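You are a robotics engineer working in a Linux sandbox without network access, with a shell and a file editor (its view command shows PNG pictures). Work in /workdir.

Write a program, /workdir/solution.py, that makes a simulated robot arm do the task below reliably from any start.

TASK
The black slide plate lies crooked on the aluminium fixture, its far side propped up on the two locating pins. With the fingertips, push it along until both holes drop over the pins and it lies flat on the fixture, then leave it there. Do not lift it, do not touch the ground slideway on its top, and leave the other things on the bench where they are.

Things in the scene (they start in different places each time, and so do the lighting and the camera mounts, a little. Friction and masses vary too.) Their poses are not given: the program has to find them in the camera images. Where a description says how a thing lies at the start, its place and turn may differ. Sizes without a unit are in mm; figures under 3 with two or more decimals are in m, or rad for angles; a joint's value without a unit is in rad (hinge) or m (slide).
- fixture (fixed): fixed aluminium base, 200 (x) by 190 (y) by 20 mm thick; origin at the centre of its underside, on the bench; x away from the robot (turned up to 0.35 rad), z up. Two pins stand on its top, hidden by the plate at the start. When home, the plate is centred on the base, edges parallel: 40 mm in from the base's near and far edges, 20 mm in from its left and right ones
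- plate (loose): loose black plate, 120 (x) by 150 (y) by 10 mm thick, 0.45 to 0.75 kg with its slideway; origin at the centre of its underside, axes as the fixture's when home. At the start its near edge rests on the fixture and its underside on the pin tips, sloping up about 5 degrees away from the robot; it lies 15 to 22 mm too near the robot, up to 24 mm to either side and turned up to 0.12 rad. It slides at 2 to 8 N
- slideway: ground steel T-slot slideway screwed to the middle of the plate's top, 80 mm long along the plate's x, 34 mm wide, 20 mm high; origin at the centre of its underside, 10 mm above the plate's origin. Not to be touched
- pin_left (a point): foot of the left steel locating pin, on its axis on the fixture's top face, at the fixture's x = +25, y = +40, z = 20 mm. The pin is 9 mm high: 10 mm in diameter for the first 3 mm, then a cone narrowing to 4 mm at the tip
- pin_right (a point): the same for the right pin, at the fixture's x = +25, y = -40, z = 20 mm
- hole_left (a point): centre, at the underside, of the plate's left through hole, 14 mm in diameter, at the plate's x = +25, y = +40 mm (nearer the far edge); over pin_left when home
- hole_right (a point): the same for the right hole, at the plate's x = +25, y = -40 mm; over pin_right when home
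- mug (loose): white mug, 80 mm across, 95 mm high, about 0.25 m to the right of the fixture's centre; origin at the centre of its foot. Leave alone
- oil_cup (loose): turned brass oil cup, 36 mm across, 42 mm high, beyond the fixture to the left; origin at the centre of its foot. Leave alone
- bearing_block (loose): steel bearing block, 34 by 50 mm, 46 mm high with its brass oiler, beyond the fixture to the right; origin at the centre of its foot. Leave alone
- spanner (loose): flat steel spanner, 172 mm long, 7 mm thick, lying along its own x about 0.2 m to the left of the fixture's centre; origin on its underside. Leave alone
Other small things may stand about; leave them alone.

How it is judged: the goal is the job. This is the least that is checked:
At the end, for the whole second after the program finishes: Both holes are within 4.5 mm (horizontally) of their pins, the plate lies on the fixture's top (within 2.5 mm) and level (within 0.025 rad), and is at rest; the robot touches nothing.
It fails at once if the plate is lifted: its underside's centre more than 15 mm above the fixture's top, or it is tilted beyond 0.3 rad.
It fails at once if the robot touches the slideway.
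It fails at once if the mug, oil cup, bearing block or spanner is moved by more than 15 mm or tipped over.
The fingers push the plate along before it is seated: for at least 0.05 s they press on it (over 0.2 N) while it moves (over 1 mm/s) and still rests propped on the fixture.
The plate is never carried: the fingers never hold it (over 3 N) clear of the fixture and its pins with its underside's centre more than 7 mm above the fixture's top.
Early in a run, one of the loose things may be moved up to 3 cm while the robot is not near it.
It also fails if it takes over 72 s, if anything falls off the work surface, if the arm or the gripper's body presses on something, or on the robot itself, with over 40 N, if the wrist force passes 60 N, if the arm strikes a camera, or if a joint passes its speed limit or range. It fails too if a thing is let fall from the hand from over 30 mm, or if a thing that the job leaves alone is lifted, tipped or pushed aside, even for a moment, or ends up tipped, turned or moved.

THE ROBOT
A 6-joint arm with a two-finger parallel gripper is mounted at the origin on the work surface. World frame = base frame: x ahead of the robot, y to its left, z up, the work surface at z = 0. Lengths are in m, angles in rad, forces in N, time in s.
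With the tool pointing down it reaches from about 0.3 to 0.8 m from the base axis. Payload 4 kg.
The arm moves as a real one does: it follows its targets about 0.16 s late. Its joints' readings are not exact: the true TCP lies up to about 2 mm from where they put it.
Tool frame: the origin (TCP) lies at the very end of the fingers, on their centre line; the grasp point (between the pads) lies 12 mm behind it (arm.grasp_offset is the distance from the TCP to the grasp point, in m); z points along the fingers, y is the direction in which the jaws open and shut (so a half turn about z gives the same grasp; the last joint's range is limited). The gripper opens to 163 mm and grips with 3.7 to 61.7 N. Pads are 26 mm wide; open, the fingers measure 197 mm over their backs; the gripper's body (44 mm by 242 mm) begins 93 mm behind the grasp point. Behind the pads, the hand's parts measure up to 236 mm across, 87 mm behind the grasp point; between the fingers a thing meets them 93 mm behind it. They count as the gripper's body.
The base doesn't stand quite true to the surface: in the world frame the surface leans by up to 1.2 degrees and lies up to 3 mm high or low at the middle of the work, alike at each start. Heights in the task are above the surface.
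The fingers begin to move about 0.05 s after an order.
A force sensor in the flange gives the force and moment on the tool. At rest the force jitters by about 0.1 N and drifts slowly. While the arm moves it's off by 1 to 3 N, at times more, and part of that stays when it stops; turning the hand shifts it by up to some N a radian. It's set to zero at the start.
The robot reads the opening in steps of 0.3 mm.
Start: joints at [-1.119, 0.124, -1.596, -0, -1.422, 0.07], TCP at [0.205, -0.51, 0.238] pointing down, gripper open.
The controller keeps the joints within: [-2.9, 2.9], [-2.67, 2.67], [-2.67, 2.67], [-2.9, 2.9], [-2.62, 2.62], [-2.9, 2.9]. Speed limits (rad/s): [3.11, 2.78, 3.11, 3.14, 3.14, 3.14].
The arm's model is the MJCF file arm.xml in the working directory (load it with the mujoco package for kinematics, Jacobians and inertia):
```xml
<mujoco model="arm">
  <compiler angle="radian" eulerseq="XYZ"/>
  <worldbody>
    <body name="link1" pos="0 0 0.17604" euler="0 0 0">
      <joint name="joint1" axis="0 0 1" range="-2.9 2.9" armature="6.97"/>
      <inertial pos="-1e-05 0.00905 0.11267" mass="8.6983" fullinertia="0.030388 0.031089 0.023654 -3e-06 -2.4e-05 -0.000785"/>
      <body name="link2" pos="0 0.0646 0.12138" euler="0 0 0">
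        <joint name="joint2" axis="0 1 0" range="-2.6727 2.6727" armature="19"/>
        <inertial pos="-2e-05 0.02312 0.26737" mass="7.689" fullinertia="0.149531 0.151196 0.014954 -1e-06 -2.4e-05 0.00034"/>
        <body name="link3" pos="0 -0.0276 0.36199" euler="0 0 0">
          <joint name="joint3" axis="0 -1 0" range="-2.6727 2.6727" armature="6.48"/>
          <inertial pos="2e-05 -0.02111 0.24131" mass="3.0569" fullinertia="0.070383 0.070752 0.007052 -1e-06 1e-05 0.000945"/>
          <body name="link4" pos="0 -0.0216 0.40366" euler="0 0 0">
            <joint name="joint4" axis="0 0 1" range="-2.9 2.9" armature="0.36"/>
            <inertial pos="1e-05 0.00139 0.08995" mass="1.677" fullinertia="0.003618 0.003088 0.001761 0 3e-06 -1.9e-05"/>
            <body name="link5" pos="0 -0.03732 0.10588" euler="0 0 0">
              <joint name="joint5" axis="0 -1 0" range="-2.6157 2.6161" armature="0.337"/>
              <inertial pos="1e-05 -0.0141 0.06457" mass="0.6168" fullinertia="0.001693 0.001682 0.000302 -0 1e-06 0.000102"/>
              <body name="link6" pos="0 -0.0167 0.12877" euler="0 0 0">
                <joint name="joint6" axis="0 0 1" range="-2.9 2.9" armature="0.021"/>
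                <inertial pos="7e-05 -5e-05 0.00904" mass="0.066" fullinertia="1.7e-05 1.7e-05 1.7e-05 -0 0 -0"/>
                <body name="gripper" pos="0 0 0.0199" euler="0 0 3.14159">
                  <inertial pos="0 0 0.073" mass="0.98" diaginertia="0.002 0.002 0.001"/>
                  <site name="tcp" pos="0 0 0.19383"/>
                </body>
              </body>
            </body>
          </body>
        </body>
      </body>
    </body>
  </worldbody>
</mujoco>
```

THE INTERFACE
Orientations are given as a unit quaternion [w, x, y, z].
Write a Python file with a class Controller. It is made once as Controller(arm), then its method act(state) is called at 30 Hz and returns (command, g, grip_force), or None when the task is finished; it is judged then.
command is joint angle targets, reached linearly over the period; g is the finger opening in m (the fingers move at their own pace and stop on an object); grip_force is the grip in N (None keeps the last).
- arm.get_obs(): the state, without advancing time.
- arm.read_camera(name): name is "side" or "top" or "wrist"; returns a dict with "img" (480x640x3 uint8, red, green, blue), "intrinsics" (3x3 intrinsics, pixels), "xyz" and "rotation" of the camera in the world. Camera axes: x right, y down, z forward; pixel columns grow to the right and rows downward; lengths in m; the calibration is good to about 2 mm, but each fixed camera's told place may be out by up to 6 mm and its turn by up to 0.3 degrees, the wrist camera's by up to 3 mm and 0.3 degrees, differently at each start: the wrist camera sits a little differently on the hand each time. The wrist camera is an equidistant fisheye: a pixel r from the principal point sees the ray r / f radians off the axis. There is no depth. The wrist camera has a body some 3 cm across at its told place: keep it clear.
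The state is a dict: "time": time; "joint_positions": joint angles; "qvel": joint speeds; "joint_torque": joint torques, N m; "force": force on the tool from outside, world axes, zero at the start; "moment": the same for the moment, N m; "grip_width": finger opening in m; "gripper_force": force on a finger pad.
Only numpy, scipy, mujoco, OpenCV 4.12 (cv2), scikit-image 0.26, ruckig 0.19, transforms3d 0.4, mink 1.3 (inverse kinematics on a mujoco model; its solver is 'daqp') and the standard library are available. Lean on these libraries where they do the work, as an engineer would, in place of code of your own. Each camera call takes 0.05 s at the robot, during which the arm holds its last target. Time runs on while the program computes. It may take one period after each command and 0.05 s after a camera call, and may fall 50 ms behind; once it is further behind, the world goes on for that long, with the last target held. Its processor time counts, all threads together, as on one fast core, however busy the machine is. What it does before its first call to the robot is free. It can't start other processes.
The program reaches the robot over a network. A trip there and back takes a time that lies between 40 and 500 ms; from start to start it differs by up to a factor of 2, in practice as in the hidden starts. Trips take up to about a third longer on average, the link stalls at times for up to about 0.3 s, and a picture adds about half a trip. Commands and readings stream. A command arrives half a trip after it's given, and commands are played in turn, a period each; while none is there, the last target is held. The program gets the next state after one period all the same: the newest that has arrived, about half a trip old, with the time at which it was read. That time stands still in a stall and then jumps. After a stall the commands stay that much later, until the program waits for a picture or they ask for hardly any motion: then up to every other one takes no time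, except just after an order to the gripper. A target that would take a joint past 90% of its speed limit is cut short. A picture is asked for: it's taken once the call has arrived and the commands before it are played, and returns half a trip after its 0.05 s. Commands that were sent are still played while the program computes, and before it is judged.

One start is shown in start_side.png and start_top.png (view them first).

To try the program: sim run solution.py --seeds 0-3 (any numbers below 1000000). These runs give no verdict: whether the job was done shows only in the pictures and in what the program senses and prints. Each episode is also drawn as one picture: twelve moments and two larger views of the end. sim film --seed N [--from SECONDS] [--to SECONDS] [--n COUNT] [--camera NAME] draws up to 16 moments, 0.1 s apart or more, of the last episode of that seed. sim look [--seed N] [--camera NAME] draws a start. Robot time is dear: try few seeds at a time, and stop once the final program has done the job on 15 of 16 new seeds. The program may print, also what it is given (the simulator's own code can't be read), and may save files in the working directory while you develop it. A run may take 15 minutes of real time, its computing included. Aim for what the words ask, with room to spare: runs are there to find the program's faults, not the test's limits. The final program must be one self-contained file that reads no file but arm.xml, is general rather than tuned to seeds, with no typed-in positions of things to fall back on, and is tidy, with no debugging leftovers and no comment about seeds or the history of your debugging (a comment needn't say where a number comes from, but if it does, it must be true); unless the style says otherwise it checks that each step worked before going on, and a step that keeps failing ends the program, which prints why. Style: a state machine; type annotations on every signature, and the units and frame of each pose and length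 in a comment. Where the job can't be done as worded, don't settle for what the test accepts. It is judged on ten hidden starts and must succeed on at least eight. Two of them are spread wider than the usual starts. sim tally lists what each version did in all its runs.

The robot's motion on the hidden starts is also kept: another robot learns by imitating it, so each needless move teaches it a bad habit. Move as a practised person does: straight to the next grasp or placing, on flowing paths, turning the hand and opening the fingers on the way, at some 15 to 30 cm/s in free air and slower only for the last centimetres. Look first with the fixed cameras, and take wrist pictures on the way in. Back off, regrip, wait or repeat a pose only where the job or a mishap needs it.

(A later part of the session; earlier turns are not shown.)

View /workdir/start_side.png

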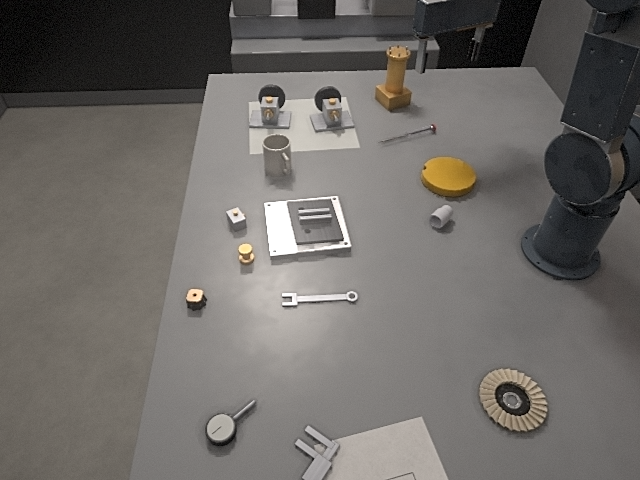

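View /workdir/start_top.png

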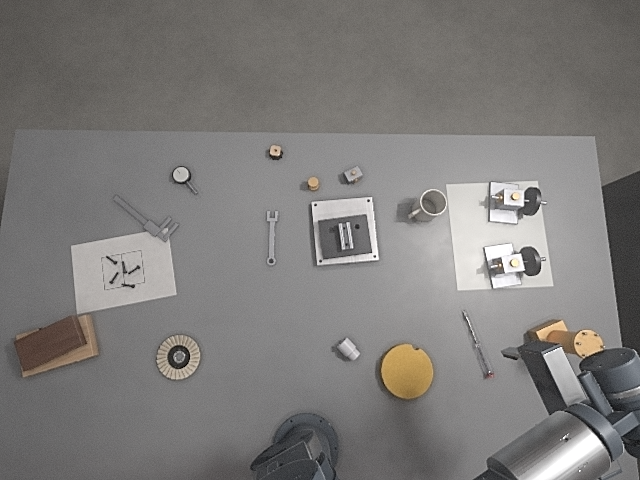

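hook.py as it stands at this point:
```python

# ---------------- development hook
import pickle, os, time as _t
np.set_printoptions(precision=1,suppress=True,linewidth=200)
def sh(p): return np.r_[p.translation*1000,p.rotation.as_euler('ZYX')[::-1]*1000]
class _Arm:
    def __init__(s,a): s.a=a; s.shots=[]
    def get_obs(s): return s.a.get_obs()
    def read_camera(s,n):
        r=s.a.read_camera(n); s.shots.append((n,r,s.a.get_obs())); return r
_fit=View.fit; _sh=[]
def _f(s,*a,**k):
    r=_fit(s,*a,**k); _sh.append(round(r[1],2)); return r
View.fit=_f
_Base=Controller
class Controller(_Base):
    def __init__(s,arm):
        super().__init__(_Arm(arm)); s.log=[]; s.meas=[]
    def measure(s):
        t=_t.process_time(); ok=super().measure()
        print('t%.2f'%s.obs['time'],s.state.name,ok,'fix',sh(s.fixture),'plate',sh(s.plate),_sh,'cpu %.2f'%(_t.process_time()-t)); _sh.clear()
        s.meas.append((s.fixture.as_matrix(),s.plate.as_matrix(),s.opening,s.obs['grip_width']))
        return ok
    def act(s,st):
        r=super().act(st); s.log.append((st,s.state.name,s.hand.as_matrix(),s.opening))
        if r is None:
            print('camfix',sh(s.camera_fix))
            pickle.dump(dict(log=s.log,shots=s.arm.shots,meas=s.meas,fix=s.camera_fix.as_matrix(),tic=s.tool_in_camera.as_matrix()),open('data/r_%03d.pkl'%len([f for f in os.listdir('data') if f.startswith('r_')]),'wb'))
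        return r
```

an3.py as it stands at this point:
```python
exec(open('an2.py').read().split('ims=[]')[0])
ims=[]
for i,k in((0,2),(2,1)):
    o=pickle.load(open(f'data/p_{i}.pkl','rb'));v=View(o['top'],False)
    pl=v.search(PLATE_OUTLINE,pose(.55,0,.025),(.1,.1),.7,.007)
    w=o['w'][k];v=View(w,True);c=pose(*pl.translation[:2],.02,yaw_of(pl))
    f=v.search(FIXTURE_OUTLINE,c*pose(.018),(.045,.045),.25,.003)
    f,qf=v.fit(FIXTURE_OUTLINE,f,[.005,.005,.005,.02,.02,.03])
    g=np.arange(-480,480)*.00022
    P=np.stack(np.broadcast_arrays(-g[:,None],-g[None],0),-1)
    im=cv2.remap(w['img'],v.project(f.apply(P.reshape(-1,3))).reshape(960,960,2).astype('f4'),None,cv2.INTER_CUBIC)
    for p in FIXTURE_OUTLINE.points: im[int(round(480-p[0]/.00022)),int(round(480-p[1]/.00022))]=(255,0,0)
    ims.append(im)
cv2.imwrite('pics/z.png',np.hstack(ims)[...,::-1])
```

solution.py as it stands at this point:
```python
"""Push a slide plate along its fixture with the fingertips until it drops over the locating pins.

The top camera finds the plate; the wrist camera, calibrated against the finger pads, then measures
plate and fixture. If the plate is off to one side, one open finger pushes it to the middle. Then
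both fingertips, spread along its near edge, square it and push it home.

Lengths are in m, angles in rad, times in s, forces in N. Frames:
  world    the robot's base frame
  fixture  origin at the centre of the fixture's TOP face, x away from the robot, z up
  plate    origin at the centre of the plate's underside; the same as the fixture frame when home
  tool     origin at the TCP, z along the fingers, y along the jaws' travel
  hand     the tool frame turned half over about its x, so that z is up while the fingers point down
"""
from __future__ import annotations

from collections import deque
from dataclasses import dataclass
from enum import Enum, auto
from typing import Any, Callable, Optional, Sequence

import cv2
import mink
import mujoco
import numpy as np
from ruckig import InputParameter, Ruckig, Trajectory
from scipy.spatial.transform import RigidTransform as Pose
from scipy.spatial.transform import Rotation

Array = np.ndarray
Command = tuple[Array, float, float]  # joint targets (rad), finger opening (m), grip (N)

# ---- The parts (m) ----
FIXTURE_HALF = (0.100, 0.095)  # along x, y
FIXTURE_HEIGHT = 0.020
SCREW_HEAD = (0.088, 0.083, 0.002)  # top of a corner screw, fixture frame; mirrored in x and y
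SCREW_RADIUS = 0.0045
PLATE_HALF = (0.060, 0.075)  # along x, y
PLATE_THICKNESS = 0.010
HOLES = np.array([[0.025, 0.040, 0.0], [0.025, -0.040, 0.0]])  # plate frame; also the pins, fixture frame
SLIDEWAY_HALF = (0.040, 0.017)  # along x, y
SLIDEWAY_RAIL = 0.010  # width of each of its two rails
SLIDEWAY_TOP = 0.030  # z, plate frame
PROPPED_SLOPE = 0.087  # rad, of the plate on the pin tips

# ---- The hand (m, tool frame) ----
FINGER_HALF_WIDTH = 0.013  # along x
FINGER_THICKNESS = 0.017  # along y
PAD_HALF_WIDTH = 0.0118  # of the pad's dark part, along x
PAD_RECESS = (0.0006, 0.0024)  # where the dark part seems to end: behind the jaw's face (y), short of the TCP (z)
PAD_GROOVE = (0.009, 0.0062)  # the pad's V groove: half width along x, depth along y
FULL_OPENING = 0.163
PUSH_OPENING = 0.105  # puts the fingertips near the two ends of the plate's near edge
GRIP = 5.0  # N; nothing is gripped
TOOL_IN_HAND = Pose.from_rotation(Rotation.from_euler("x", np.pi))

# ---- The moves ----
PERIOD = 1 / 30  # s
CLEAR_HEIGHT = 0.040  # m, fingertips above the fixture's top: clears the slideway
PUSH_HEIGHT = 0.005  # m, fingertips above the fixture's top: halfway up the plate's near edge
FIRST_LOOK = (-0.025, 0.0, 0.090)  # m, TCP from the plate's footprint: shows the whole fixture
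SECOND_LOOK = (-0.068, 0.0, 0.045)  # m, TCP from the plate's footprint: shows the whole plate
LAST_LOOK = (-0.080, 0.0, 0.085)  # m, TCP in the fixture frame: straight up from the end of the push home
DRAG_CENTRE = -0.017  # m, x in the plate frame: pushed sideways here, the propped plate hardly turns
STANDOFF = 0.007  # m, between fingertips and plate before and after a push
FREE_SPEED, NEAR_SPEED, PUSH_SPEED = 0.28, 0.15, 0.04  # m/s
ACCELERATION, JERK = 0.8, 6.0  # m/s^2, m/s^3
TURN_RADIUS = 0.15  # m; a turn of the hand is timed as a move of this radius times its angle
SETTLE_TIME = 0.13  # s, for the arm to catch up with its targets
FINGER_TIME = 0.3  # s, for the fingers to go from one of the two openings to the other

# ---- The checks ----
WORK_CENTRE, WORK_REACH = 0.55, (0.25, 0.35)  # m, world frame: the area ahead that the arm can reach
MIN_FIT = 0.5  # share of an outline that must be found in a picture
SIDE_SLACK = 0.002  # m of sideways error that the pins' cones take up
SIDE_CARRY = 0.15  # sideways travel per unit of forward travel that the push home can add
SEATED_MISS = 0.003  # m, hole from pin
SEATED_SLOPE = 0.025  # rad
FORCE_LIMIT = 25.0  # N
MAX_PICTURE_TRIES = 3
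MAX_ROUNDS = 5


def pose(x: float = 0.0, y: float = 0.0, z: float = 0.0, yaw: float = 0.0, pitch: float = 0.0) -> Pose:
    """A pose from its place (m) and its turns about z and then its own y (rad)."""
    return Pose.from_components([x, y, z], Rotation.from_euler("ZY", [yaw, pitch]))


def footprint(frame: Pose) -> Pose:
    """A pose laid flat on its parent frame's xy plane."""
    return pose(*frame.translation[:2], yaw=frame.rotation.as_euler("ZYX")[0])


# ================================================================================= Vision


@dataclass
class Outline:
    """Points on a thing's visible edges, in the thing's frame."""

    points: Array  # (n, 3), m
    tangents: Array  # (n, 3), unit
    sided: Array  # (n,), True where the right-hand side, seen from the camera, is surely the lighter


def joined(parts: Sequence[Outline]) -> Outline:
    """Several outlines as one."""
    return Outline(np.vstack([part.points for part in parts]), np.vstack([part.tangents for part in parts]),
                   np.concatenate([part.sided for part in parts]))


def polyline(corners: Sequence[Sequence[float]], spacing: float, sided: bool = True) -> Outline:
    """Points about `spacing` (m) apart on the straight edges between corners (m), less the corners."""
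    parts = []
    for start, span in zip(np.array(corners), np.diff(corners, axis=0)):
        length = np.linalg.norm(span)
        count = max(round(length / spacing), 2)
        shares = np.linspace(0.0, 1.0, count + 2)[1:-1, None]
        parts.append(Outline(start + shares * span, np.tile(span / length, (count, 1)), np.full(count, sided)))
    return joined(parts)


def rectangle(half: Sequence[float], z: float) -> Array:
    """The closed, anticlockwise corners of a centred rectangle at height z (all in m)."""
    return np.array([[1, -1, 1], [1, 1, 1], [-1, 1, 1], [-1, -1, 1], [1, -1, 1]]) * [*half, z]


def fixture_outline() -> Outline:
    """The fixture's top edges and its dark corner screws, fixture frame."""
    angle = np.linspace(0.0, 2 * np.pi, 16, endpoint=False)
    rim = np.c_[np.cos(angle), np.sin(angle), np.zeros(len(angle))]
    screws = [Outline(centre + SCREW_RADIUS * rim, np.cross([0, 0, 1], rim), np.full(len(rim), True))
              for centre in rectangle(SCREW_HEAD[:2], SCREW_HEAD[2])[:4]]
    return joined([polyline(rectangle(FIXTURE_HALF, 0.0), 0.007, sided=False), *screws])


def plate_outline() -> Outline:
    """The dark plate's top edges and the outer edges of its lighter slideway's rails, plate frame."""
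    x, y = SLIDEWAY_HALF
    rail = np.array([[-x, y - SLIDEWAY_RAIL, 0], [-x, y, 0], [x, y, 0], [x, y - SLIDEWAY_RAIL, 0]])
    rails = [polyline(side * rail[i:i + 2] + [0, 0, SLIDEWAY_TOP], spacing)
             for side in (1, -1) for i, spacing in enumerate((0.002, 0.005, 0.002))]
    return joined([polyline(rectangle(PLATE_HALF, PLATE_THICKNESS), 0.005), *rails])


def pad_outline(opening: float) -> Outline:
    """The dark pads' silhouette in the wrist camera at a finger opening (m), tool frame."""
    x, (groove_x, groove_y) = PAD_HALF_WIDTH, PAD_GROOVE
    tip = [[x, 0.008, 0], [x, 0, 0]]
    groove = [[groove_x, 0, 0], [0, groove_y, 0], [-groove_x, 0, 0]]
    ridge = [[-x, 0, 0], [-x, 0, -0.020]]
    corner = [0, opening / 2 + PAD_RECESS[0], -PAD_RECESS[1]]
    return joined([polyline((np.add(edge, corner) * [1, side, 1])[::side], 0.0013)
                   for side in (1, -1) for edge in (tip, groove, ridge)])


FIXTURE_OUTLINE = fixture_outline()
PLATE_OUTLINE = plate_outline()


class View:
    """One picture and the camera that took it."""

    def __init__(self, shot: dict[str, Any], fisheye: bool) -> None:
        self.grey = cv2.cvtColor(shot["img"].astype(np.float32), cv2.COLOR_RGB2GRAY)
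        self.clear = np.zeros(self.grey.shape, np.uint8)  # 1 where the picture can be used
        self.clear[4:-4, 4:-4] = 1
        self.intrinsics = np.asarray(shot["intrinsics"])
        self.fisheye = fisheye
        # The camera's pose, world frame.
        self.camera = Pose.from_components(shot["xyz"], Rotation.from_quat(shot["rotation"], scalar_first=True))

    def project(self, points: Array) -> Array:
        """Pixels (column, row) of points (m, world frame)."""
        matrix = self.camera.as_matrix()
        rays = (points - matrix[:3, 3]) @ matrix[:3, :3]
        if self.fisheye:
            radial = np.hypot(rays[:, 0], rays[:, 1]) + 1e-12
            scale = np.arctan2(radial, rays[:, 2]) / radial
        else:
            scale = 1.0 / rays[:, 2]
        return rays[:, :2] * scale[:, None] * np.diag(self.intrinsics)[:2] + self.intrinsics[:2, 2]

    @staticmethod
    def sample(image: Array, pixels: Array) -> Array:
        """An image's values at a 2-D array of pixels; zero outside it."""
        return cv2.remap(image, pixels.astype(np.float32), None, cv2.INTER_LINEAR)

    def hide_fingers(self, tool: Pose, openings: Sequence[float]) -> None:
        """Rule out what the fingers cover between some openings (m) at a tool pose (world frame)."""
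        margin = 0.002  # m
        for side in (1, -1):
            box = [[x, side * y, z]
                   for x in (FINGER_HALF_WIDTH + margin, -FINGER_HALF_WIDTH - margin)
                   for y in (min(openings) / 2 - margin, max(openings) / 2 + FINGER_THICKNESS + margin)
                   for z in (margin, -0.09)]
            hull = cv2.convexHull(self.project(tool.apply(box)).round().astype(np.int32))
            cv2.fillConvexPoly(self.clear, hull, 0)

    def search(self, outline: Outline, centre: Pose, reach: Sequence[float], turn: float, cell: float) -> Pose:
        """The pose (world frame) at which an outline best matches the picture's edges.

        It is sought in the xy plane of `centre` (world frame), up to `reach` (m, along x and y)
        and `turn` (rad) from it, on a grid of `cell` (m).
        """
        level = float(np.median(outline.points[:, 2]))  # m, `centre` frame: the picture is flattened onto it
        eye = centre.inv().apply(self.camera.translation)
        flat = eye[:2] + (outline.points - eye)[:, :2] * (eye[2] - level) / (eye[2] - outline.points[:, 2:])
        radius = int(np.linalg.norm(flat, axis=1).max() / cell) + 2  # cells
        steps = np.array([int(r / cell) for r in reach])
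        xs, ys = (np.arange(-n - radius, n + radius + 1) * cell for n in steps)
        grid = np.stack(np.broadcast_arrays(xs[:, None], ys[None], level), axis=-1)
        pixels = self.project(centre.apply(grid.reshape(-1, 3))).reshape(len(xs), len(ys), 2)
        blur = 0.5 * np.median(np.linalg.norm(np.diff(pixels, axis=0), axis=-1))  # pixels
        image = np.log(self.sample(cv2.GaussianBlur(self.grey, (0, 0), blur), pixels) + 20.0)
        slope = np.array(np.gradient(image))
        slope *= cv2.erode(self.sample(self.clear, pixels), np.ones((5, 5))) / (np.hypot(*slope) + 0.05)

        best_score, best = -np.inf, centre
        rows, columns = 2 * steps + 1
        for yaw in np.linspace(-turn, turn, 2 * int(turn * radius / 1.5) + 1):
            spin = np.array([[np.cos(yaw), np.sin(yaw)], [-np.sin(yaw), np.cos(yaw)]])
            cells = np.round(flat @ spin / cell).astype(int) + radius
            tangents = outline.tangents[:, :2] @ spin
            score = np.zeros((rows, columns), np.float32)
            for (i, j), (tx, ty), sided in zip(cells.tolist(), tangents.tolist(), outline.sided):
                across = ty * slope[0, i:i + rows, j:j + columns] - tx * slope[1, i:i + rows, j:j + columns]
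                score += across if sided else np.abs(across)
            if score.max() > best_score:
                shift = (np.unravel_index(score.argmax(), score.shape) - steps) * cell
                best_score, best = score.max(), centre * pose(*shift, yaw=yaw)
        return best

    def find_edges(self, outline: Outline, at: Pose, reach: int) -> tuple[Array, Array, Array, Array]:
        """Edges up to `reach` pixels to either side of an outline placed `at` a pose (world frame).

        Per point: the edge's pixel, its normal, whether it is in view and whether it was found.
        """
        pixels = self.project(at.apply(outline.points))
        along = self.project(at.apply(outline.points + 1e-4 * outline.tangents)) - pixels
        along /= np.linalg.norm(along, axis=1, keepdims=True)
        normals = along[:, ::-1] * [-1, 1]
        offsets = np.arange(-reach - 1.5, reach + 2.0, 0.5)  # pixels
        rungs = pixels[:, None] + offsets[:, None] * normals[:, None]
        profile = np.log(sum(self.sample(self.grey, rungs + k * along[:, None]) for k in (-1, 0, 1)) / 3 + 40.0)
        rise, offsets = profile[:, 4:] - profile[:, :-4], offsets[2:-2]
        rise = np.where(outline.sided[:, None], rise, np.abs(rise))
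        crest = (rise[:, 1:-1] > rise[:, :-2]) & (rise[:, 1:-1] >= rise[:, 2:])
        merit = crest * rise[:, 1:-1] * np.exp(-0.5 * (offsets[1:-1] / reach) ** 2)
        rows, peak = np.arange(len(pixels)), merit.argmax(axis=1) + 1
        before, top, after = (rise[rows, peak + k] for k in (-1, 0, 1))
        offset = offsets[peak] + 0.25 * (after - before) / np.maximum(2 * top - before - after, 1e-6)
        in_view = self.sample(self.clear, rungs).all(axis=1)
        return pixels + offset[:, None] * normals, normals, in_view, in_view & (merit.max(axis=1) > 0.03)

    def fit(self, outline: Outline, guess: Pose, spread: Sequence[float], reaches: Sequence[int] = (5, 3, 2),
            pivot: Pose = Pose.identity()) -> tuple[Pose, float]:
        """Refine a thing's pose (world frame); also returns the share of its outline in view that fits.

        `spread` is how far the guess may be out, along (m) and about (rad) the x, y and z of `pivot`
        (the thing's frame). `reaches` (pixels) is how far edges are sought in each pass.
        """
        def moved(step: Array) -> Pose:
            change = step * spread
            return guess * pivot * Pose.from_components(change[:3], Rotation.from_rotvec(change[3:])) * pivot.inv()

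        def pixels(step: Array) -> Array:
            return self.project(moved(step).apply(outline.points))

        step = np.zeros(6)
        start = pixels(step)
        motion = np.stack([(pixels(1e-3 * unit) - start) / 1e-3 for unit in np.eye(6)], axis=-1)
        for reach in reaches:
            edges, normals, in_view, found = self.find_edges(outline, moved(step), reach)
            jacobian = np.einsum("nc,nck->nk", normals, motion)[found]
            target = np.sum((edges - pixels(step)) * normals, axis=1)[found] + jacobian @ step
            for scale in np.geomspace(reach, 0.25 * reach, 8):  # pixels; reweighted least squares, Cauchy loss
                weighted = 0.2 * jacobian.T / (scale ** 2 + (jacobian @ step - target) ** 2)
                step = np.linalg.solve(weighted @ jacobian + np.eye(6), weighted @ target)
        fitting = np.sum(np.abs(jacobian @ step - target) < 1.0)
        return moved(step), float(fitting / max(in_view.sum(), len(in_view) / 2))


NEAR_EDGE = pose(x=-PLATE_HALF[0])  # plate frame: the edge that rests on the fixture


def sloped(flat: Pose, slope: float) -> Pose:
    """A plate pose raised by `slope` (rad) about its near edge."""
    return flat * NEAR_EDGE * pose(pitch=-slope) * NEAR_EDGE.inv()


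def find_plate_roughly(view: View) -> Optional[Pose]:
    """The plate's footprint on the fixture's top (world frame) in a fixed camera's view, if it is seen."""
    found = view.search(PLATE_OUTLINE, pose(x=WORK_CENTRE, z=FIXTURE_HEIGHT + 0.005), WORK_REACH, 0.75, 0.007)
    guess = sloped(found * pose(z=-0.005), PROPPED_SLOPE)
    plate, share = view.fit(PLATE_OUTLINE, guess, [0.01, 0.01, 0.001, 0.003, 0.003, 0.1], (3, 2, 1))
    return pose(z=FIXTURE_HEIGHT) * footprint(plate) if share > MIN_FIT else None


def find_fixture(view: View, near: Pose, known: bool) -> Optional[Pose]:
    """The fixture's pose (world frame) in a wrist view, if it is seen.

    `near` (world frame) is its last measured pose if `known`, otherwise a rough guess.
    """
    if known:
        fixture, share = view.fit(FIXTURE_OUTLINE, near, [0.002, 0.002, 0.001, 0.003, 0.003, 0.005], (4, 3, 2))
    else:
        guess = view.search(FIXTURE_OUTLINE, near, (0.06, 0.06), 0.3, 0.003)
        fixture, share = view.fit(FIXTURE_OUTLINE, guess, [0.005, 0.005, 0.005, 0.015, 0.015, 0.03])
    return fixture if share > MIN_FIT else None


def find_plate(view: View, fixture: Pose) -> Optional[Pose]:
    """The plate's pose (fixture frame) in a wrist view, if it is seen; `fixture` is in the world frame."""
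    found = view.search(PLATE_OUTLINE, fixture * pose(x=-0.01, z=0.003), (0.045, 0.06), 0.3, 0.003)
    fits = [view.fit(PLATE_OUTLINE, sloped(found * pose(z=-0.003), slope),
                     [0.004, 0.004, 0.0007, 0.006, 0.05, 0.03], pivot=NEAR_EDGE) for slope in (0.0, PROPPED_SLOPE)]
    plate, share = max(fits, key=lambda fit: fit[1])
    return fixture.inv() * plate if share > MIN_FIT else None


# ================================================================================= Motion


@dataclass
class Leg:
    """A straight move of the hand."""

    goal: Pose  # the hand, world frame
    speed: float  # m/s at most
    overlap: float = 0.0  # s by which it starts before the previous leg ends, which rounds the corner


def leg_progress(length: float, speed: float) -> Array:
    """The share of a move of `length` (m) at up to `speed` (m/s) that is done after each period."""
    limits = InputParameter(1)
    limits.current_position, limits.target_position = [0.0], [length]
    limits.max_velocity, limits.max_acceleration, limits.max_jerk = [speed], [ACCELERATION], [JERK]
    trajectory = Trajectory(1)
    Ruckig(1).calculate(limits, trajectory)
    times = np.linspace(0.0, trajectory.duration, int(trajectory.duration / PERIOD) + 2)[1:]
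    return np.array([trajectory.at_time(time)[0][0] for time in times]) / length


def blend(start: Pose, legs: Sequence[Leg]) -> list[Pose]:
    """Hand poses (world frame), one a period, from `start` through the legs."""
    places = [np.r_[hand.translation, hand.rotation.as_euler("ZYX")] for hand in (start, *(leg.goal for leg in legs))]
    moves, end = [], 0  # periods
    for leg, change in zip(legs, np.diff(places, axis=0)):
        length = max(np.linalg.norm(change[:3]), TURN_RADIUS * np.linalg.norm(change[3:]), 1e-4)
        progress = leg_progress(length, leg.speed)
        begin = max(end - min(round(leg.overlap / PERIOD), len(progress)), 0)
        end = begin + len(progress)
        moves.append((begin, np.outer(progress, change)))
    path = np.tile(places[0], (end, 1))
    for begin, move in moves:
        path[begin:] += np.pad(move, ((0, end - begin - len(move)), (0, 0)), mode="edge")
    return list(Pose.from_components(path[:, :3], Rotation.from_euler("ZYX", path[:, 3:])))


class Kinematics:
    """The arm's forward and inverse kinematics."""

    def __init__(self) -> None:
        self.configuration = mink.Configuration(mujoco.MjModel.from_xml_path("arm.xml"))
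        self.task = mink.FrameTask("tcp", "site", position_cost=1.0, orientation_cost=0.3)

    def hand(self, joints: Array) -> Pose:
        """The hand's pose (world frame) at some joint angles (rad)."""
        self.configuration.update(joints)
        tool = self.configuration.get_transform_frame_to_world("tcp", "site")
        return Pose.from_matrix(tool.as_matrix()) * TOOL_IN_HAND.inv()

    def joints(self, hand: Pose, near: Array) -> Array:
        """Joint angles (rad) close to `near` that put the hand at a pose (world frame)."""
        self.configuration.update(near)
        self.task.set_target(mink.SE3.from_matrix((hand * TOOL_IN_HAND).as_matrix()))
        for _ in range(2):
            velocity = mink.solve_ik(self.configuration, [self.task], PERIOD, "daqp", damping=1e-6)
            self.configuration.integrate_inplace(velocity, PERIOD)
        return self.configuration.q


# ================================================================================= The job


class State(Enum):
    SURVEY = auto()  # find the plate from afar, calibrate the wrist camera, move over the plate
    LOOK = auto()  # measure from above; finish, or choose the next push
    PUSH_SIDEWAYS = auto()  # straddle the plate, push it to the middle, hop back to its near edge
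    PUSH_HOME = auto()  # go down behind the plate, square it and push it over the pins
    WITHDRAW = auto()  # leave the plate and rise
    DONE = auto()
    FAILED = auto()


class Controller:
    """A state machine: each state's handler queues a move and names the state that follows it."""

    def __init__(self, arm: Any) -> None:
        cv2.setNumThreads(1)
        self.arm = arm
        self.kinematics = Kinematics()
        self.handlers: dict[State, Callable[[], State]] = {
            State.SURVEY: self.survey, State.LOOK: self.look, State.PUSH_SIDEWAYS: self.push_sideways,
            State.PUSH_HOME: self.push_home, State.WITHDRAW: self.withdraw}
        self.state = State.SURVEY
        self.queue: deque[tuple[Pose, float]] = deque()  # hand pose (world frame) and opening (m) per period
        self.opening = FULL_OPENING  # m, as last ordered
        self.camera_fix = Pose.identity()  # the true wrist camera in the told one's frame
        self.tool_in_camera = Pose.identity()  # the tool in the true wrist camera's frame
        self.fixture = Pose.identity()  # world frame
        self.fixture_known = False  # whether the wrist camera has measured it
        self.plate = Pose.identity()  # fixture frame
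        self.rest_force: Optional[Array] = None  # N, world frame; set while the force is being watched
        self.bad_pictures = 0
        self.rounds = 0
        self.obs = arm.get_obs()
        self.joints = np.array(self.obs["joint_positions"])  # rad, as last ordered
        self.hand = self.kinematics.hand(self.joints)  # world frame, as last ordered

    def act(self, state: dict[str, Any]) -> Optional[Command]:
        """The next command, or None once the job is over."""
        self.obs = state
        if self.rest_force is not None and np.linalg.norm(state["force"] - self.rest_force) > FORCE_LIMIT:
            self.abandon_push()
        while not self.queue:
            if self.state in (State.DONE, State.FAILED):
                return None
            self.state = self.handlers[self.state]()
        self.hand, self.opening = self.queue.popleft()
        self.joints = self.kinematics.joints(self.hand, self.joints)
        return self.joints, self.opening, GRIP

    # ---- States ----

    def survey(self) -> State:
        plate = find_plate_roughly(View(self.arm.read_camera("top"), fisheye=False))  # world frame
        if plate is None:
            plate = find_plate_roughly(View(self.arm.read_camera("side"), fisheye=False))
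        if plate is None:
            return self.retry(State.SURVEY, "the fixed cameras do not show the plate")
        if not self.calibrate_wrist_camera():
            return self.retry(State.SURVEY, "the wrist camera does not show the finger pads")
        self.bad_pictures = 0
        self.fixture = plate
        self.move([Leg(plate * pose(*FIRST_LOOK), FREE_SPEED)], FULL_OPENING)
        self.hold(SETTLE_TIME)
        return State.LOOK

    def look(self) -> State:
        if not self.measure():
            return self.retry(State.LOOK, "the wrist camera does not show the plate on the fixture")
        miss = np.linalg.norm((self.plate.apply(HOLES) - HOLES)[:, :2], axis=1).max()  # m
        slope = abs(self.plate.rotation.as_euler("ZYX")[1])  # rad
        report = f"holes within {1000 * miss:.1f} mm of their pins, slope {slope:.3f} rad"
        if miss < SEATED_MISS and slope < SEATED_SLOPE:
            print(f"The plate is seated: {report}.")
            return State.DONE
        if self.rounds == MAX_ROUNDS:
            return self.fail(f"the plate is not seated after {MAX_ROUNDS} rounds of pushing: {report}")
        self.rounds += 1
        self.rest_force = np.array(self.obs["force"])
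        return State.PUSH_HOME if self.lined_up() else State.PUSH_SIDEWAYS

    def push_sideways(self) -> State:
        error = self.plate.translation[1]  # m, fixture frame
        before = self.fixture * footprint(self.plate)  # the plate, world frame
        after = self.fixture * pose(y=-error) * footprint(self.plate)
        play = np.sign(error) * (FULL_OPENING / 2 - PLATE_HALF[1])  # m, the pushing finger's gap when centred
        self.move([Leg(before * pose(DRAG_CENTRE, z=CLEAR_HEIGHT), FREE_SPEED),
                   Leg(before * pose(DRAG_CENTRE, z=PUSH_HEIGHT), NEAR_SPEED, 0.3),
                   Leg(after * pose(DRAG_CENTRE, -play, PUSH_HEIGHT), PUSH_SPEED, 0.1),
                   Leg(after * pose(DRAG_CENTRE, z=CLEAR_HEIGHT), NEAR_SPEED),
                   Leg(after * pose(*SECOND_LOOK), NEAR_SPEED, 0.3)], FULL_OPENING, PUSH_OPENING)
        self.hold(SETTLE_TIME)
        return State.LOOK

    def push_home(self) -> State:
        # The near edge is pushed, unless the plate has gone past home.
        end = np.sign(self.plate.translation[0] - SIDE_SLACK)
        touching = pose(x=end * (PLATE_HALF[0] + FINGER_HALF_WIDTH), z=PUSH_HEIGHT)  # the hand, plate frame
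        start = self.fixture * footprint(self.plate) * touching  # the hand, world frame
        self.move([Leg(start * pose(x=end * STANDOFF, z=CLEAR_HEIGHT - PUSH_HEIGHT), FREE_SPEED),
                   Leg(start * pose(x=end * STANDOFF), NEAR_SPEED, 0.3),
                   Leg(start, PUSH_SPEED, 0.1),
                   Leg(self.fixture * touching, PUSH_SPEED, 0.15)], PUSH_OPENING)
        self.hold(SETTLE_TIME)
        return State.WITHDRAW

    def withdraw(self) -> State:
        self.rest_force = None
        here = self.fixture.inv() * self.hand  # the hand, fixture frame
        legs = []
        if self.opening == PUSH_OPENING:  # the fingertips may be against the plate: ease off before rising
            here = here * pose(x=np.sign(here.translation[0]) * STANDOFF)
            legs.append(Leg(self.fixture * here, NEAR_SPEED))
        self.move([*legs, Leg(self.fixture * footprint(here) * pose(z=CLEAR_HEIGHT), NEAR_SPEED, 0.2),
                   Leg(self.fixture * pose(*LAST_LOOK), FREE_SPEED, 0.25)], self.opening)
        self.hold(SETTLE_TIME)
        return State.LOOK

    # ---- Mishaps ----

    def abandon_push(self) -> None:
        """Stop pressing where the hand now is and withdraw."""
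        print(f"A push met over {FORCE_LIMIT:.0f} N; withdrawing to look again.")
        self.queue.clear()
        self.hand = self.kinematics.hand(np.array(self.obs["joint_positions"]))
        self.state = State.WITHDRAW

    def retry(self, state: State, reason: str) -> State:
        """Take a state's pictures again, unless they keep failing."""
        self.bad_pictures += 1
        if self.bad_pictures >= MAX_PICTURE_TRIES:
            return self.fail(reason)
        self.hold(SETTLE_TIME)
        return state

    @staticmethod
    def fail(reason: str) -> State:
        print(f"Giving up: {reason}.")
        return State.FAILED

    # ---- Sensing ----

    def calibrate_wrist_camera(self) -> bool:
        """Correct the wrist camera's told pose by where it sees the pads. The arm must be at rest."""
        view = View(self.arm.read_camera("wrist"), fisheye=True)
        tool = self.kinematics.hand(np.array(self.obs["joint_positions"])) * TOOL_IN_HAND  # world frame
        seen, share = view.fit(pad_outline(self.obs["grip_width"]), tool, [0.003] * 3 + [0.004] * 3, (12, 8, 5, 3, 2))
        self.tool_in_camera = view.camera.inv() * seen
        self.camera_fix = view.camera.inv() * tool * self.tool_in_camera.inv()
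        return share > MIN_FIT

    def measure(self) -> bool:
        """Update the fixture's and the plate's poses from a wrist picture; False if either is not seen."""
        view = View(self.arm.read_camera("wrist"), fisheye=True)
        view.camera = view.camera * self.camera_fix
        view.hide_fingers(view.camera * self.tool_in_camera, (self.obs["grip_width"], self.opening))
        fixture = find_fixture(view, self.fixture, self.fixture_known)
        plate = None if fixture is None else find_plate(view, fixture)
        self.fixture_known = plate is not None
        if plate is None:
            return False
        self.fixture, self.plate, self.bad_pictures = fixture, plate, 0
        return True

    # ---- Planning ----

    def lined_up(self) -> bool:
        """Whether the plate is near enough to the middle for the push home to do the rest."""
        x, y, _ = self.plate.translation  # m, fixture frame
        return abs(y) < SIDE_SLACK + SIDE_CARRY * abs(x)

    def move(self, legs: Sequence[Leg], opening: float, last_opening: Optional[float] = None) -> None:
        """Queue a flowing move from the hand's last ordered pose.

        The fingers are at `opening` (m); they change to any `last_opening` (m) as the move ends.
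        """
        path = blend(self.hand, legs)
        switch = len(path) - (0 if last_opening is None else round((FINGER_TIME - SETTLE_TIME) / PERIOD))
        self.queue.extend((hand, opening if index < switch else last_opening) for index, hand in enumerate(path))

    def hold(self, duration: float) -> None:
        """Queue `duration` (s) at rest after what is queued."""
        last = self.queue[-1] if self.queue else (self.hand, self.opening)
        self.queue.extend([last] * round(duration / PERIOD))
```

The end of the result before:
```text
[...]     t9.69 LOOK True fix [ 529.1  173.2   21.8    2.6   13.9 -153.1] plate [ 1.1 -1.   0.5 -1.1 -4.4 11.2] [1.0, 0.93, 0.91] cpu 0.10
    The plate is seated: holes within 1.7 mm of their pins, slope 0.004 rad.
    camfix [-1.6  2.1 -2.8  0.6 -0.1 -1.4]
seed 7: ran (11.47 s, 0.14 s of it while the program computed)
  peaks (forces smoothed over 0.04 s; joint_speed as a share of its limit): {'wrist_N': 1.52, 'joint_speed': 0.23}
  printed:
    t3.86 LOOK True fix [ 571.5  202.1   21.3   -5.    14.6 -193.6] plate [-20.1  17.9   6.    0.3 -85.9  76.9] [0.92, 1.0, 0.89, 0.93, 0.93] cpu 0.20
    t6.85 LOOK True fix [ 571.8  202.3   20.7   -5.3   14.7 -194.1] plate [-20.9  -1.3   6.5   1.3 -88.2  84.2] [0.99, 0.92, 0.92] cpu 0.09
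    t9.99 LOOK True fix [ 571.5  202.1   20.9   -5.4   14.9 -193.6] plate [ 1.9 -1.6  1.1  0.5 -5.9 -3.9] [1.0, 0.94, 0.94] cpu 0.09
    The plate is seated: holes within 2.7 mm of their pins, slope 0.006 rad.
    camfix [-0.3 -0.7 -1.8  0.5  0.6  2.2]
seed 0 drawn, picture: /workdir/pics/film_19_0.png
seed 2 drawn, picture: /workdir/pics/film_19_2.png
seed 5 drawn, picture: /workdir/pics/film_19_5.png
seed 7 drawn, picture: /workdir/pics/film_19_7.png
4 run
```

```bash
cd /workdir; cat > tr2.py <<'E'
import pickle,sys,glob
exec(open('solution.py').read()+open('hook.py').read())
K=Kinematics()
for i in map(int,sys.argv[1:]):
    o=pickle.load(open('data/r_%03d.pkl'%i,'rb'));L=o['log']
    M=[(Pose.from_matrix(a),Pose.from_matrix(b)) for a,b,*_ in o['meas']]
    ts=[s[2]['time'] for s in o['shots'][2:]]
    print(i,[sh(m[1])[[0,1,5]] for m in M])
    on=False;zmin=9
    for k,(st,name,h,g) in enumerate(L):
        j=max(0,np.searchsorted(ts,st['time'])-1);F,P=M[j];H=F.inv()*K.hand(st['joint_positions']);zmin=min(zmin,H.translation[2])
        c=st['gripper_force']>.12
        if c!=on: print('   %.2f'%st['time'],'on ' if c else 'off','fix',sh(H)[[0,1,2,5]],'plate',sh(footprint(P).inv()*H)[[0,1,5]],round(st['gripper_force'],2))
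        on=c
    print('   zmin %.1f'%(zmin*1e3))
E
python tr2.py 3 4 5 6
```

View /workdir/pics/film_19_7.png

```text
3 [array([-20.1,  17.9,  76.9]), array([-20.9,  -1.3,  84.2]), array([ 1.9, -1.6, -3.9])]
   5.42 on  fix [-37.2   9.9   3.9  77.1] plate [-17.7  -6.6   0.2] 0.36
   6.02 off fix [-36.5  -7.4   5.5  76.1] plate [-18.3 -23.9  -0.8] 0.02
   6.12 on  fix [-37.3  -8.    7.5  76.2] plate [-19.2 -24.4  -0.7] 0.28
   6.22 off fix [-38.4  -8.6  14.8  74.2] plate [-20.3 -24.9  -2.7] 0.0
   8.19 on  fix [-93.1  -5.8   4.9  79.5] plate [-72.3   1.6  -4.7] 0.18
   8.63 off fix [-76.4  -1.2   4.9  15.1] plate [-55.4   4.8 -69.1] 0.0
   zmin 3.3
4 [array([ -21.4,   -5.6, -110.6]), array([ -21. ,   -0.7, -103.8]), array([ 1.1, -1. , 11.2])]
   5.50 on  fix [ -37.7    3.7    4.6 -112.7] plate [-17.3   7.5  -2.1] 1.34
   5.70 off fix [ -37.2    7.9    4.9 -110.6] plate [-17.2  11.7   0. ] 0.12
   7.89 on  fix [-94.5   7.2   4.7 -94.5] plate [-73.9   0.2   9.3] 1.57
   8.36 off fix [-76.3   1.6   5.  -18.9] plate [-55.2  -3.4  84.8] 0.0
   8.43 on  fix [-74.3   1.    5.  -10.2] plate [-53.2  -3.8  93.5] 0.51
   8.59 off fix [-73.    0.3   4.9  -2.1] plate [-51.9  -4.3 101.6] 0.0
   zmin 3.3
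5 [array([ -17.5,   10.7, -109.6]), array([ -19.1,   -1.5, -101.7]), array([ 1. , -1.4, 10.2])]
   4.75 on  fix [ -35.1    5.7    4.1 -109.3] plate [-16.9  -6.9   0.3] 0.27
   5.34 off fix [ -37.4   -5.2   14.2 -112.1] plate [-18.  -18.   -2.5] 0.0
   7.33 on  fix [-91.2   6.3   4.8 -88.4] plate [-72.5   0.4  13.4] 0.43
   7.69 off fix [-76.5   1.7   4.9 -22.4] plate [-57.5  -2.7  79.3] 0.0
   7.76 on  fix [-74.3   1.    5.  -12.3] plate [-55.2  -3.1  89.4] 0.61
   7.92 off fix [-73.    0.3   4.9  -2.4] plate [-53.8  -3.7  99.3] 0.0
   zmin 3.3
6 [array([-16.1,  20. ,  54.8]), array([-18.4,  -0.9,  37.4]), array([ 2.3, -2. , -1. ]), array([ 1. , -1.1, -2.7])]
   4.91 on  fix [-33.2  11.    3.9  54.7] plate [-17.6  -8.1  -0. ] 0.84
   5.54 off fix [-32.5  -6.9   5.8  53.8] plate [-17.9 -26.   -1. ] 0.0
   5.58 on  fix [-32.7  -7.    6.6  53.8] plate [-18.1 -26.1  -0.9] 0.17
   5.67 off fix [-35.   -7.9  11.8  52.6] plate [-20.4 -26.8  -2.2] 0.01
   7.64 on  fix [-91.4  -2.    4.8  38.3] plate [-73.    1.6   0.9] 2.02
   8.01 off fix [-76.5  -0.6   4.9   8.8] plate [-58.1   2.5 -28.6] 0.0
   11.39 on  fix [75.  -3.7  4.  -3.3] plate [72.7 -1.7 -2.3] 0.22
   11.79 off fix [73.7 -0.5  5.5 -0.6] plate [71.4  1.5  0.4] 0.01
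   zmin 3.1
```

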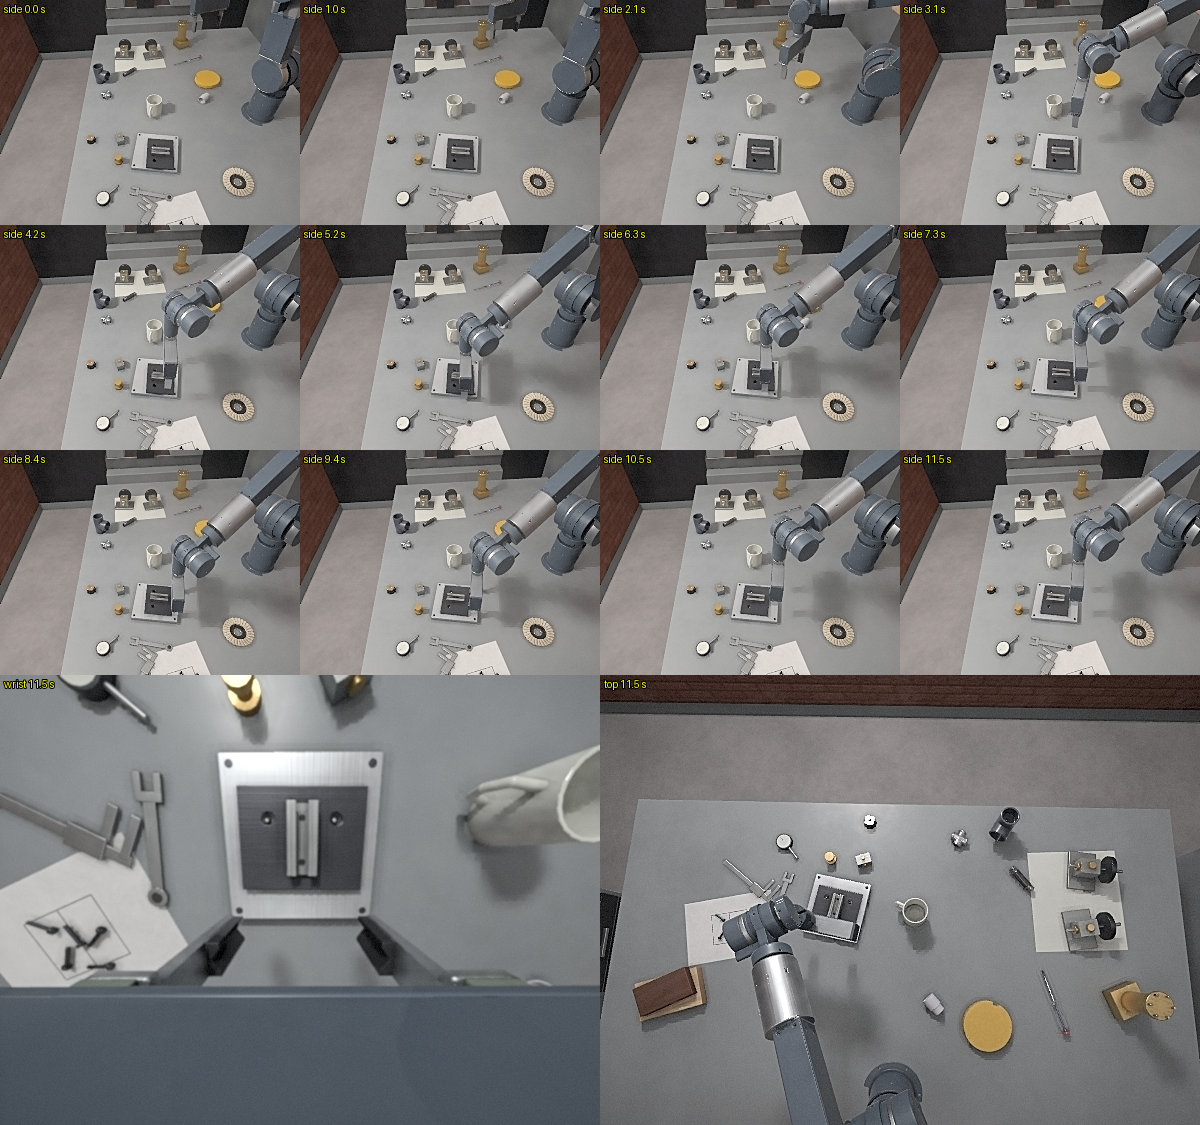

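```bash
cd /workdir; python - <<'E'
s=open('solution.py').read()
def rep(a,b):
    global s
    assert s.count(a)==1,a
    s=s.replace(a,b)
rep("PUSH_HEIGHT = 0.005  # m, fingertips above the fixture's top: halfway up the plate's near edge","PUSH_HEIGHT = 0.0055  # m, fingertips above the fixture's top: about halfway up the plate's near edge")
rep('''                   Leg(after * pose(DRAG_CENTRE, z=CLEAR_HEIGHT), NEAR_SPEED),
''','''                   Leg(after * pose(DRAG_CENTRE, z=PUSH_HEIGHT), NEAR_SPEED),
                   Leg(after * pose(DRAG_CENTRE, z=CLEAR_HEIGHT), NEAR_SPEED, 0.2),
''')
rep("SIDE_CARRY = 0.15","SIDE_CARRY = 0.25")
rep("SEATED_MISS = 0.003  # m, hole from pin","SEATED_MISS = 0.004  # m, hole from pin: the pins' own play plus the camera's error")
rep("FORCE_LIMIT = 25.0","FORCE_LIMIT = 16.0")
rep("(0.25, 0.35)","(0.25, 0.45)")
rep('''        if not self.measure():
            return''','''        if not self.measure():
            self.move([Leg(self.hand * pose(z=RETRY_RISE), NEAR_SPEED)], self.opening)
            return''')
rep("DRAG_CENTRE = ","RETRY_RISE = 0.03  # m, for a wider view after a picture that could not be read\nDRAG_CENTRE = ")
open('solution.py','w').write(s)
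E
mkdir -p looks; for s in $(seq 100 139); do f=$(sim look --seed $s --camera top | awk '{print $2}'); mv $f looks/$s.png; done
cat > an7.py <<'E'
import pickle,time,glob
exec(open('solution.py').read()+open('hook.py').read())
c=pickle.load(open('data/p_0.pkl','rb'))['top'];T=[]
for f in sorted(glob.glob('looks/*.png')):
    im=cv2.imread(f);v=View(dict(c,img=im[...,::-1]),False);p=find_plate_roughly(v)
    print(f[6:9],None if p is None else sh(p)[[0,1,5]],_sh,end=' | ');_sh.clear()
    u=np.array([320,240]) if p is None else v.project(p.translation[None])[0].astype(int)
    im=cv2.resize(im,None,fx=2,fy=2)
    if p is not None:
        for a in v.project(sloped(p,.087).apply(PLATE_OUTLINE.points))[::3]: im[int(a[1]*2+1),int(a[0]*2+1)]=(0,0,255)
    T.append(im[2*u[1]-110:2*u[1]+110,2*u[0]-110:2*u[0]+110])
cv2.imwrite('pics/z.png',np.vstack([np.hstack(T[i:i+8]) for i in range(0,40,8)]))
E
python an7.py
```

View /workdir/pics/z.png

```text
100 [ 628.4   47.8 -255.9] [0.86] | 101 [626.8  12.   -1.7] [0.98] | 102 [ 428.9  -30.  -137. ] [0.96] | 103 [ 473.6 -169.8  311.6] [1.0] | 104 [ 502.7   70.9 -225.7] [0.97] | 105 [614.1 101.7  28. ] [0.82] | 106 [ 617.9 -119.5 -116.9] [1.0] | 107 [ 657.1 -103.3  247. ] [0.82] | 108 [615.8 109.3   2.3] [1.0] | 109 [474.2 194.5 -97.6] [0.99] | 110 [581.6 112.4  28.3] [0.96] | 111 [ 457.  -163.7  213.5] [0.81] | 112 [ 516.4  104.  -372.7] [0.95] | 113 [521.2 -25.    2.4] [0.96] | 114 [ 556.8 -166.   130.2] [0.97] | 115 [439.1  59.6 215.2] [0.97] | 116 [467.2 191.6 337.9] [0.86] | 117 [ 448.1  -30.4 -120.7] [0.94] | 118 [ 605.6   86.7 -116.2] [0.79] | 119 [ 608.2   63.1 -351.8] [0.99] | 120 [ 619.6 -121.8   79.5] [0.99] | 121 [588.   -4.   31.5] [1.0] | 122 [ 537.2   30.6 -304.1] [0.96] | 123 [ 537.1  -24.8 -282.2] [0.97] | 124 [479.5  62.2 200. ] [0.94] | 125 [ 643.9   31.1 -160.7] [0.98] | 126 [462.2 188.3 440.3] [0.99] | 127 [ 568.4 -130.   370.7] [0.94] | 128 [572.  -32.1 -98.6] [0.84] | 129 [421.5  65.3 213.6] [0.93] | 130 [ 483.4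 -173.8  -94.5] [1.0] | 131 [ 640.   117.4 -201.1] [0.99] | 132 [520.9  29.8 404.9] [0.97] | 133 [485.2 112.2  65.5] [0.9] | 134 [590.9 126.5 227.4] [1.0] | 135 [523.1   9.3 336.4] [0.85] | 136 [ 589.  -136.8  -82.1] [1.0] | 137 [ 447.5 -142.5   68. ] [0.68] | 138 [480.   49.9 342. ] [0.96] | 139 [ 583.3  -79.  -356.1] [0.9] |
```

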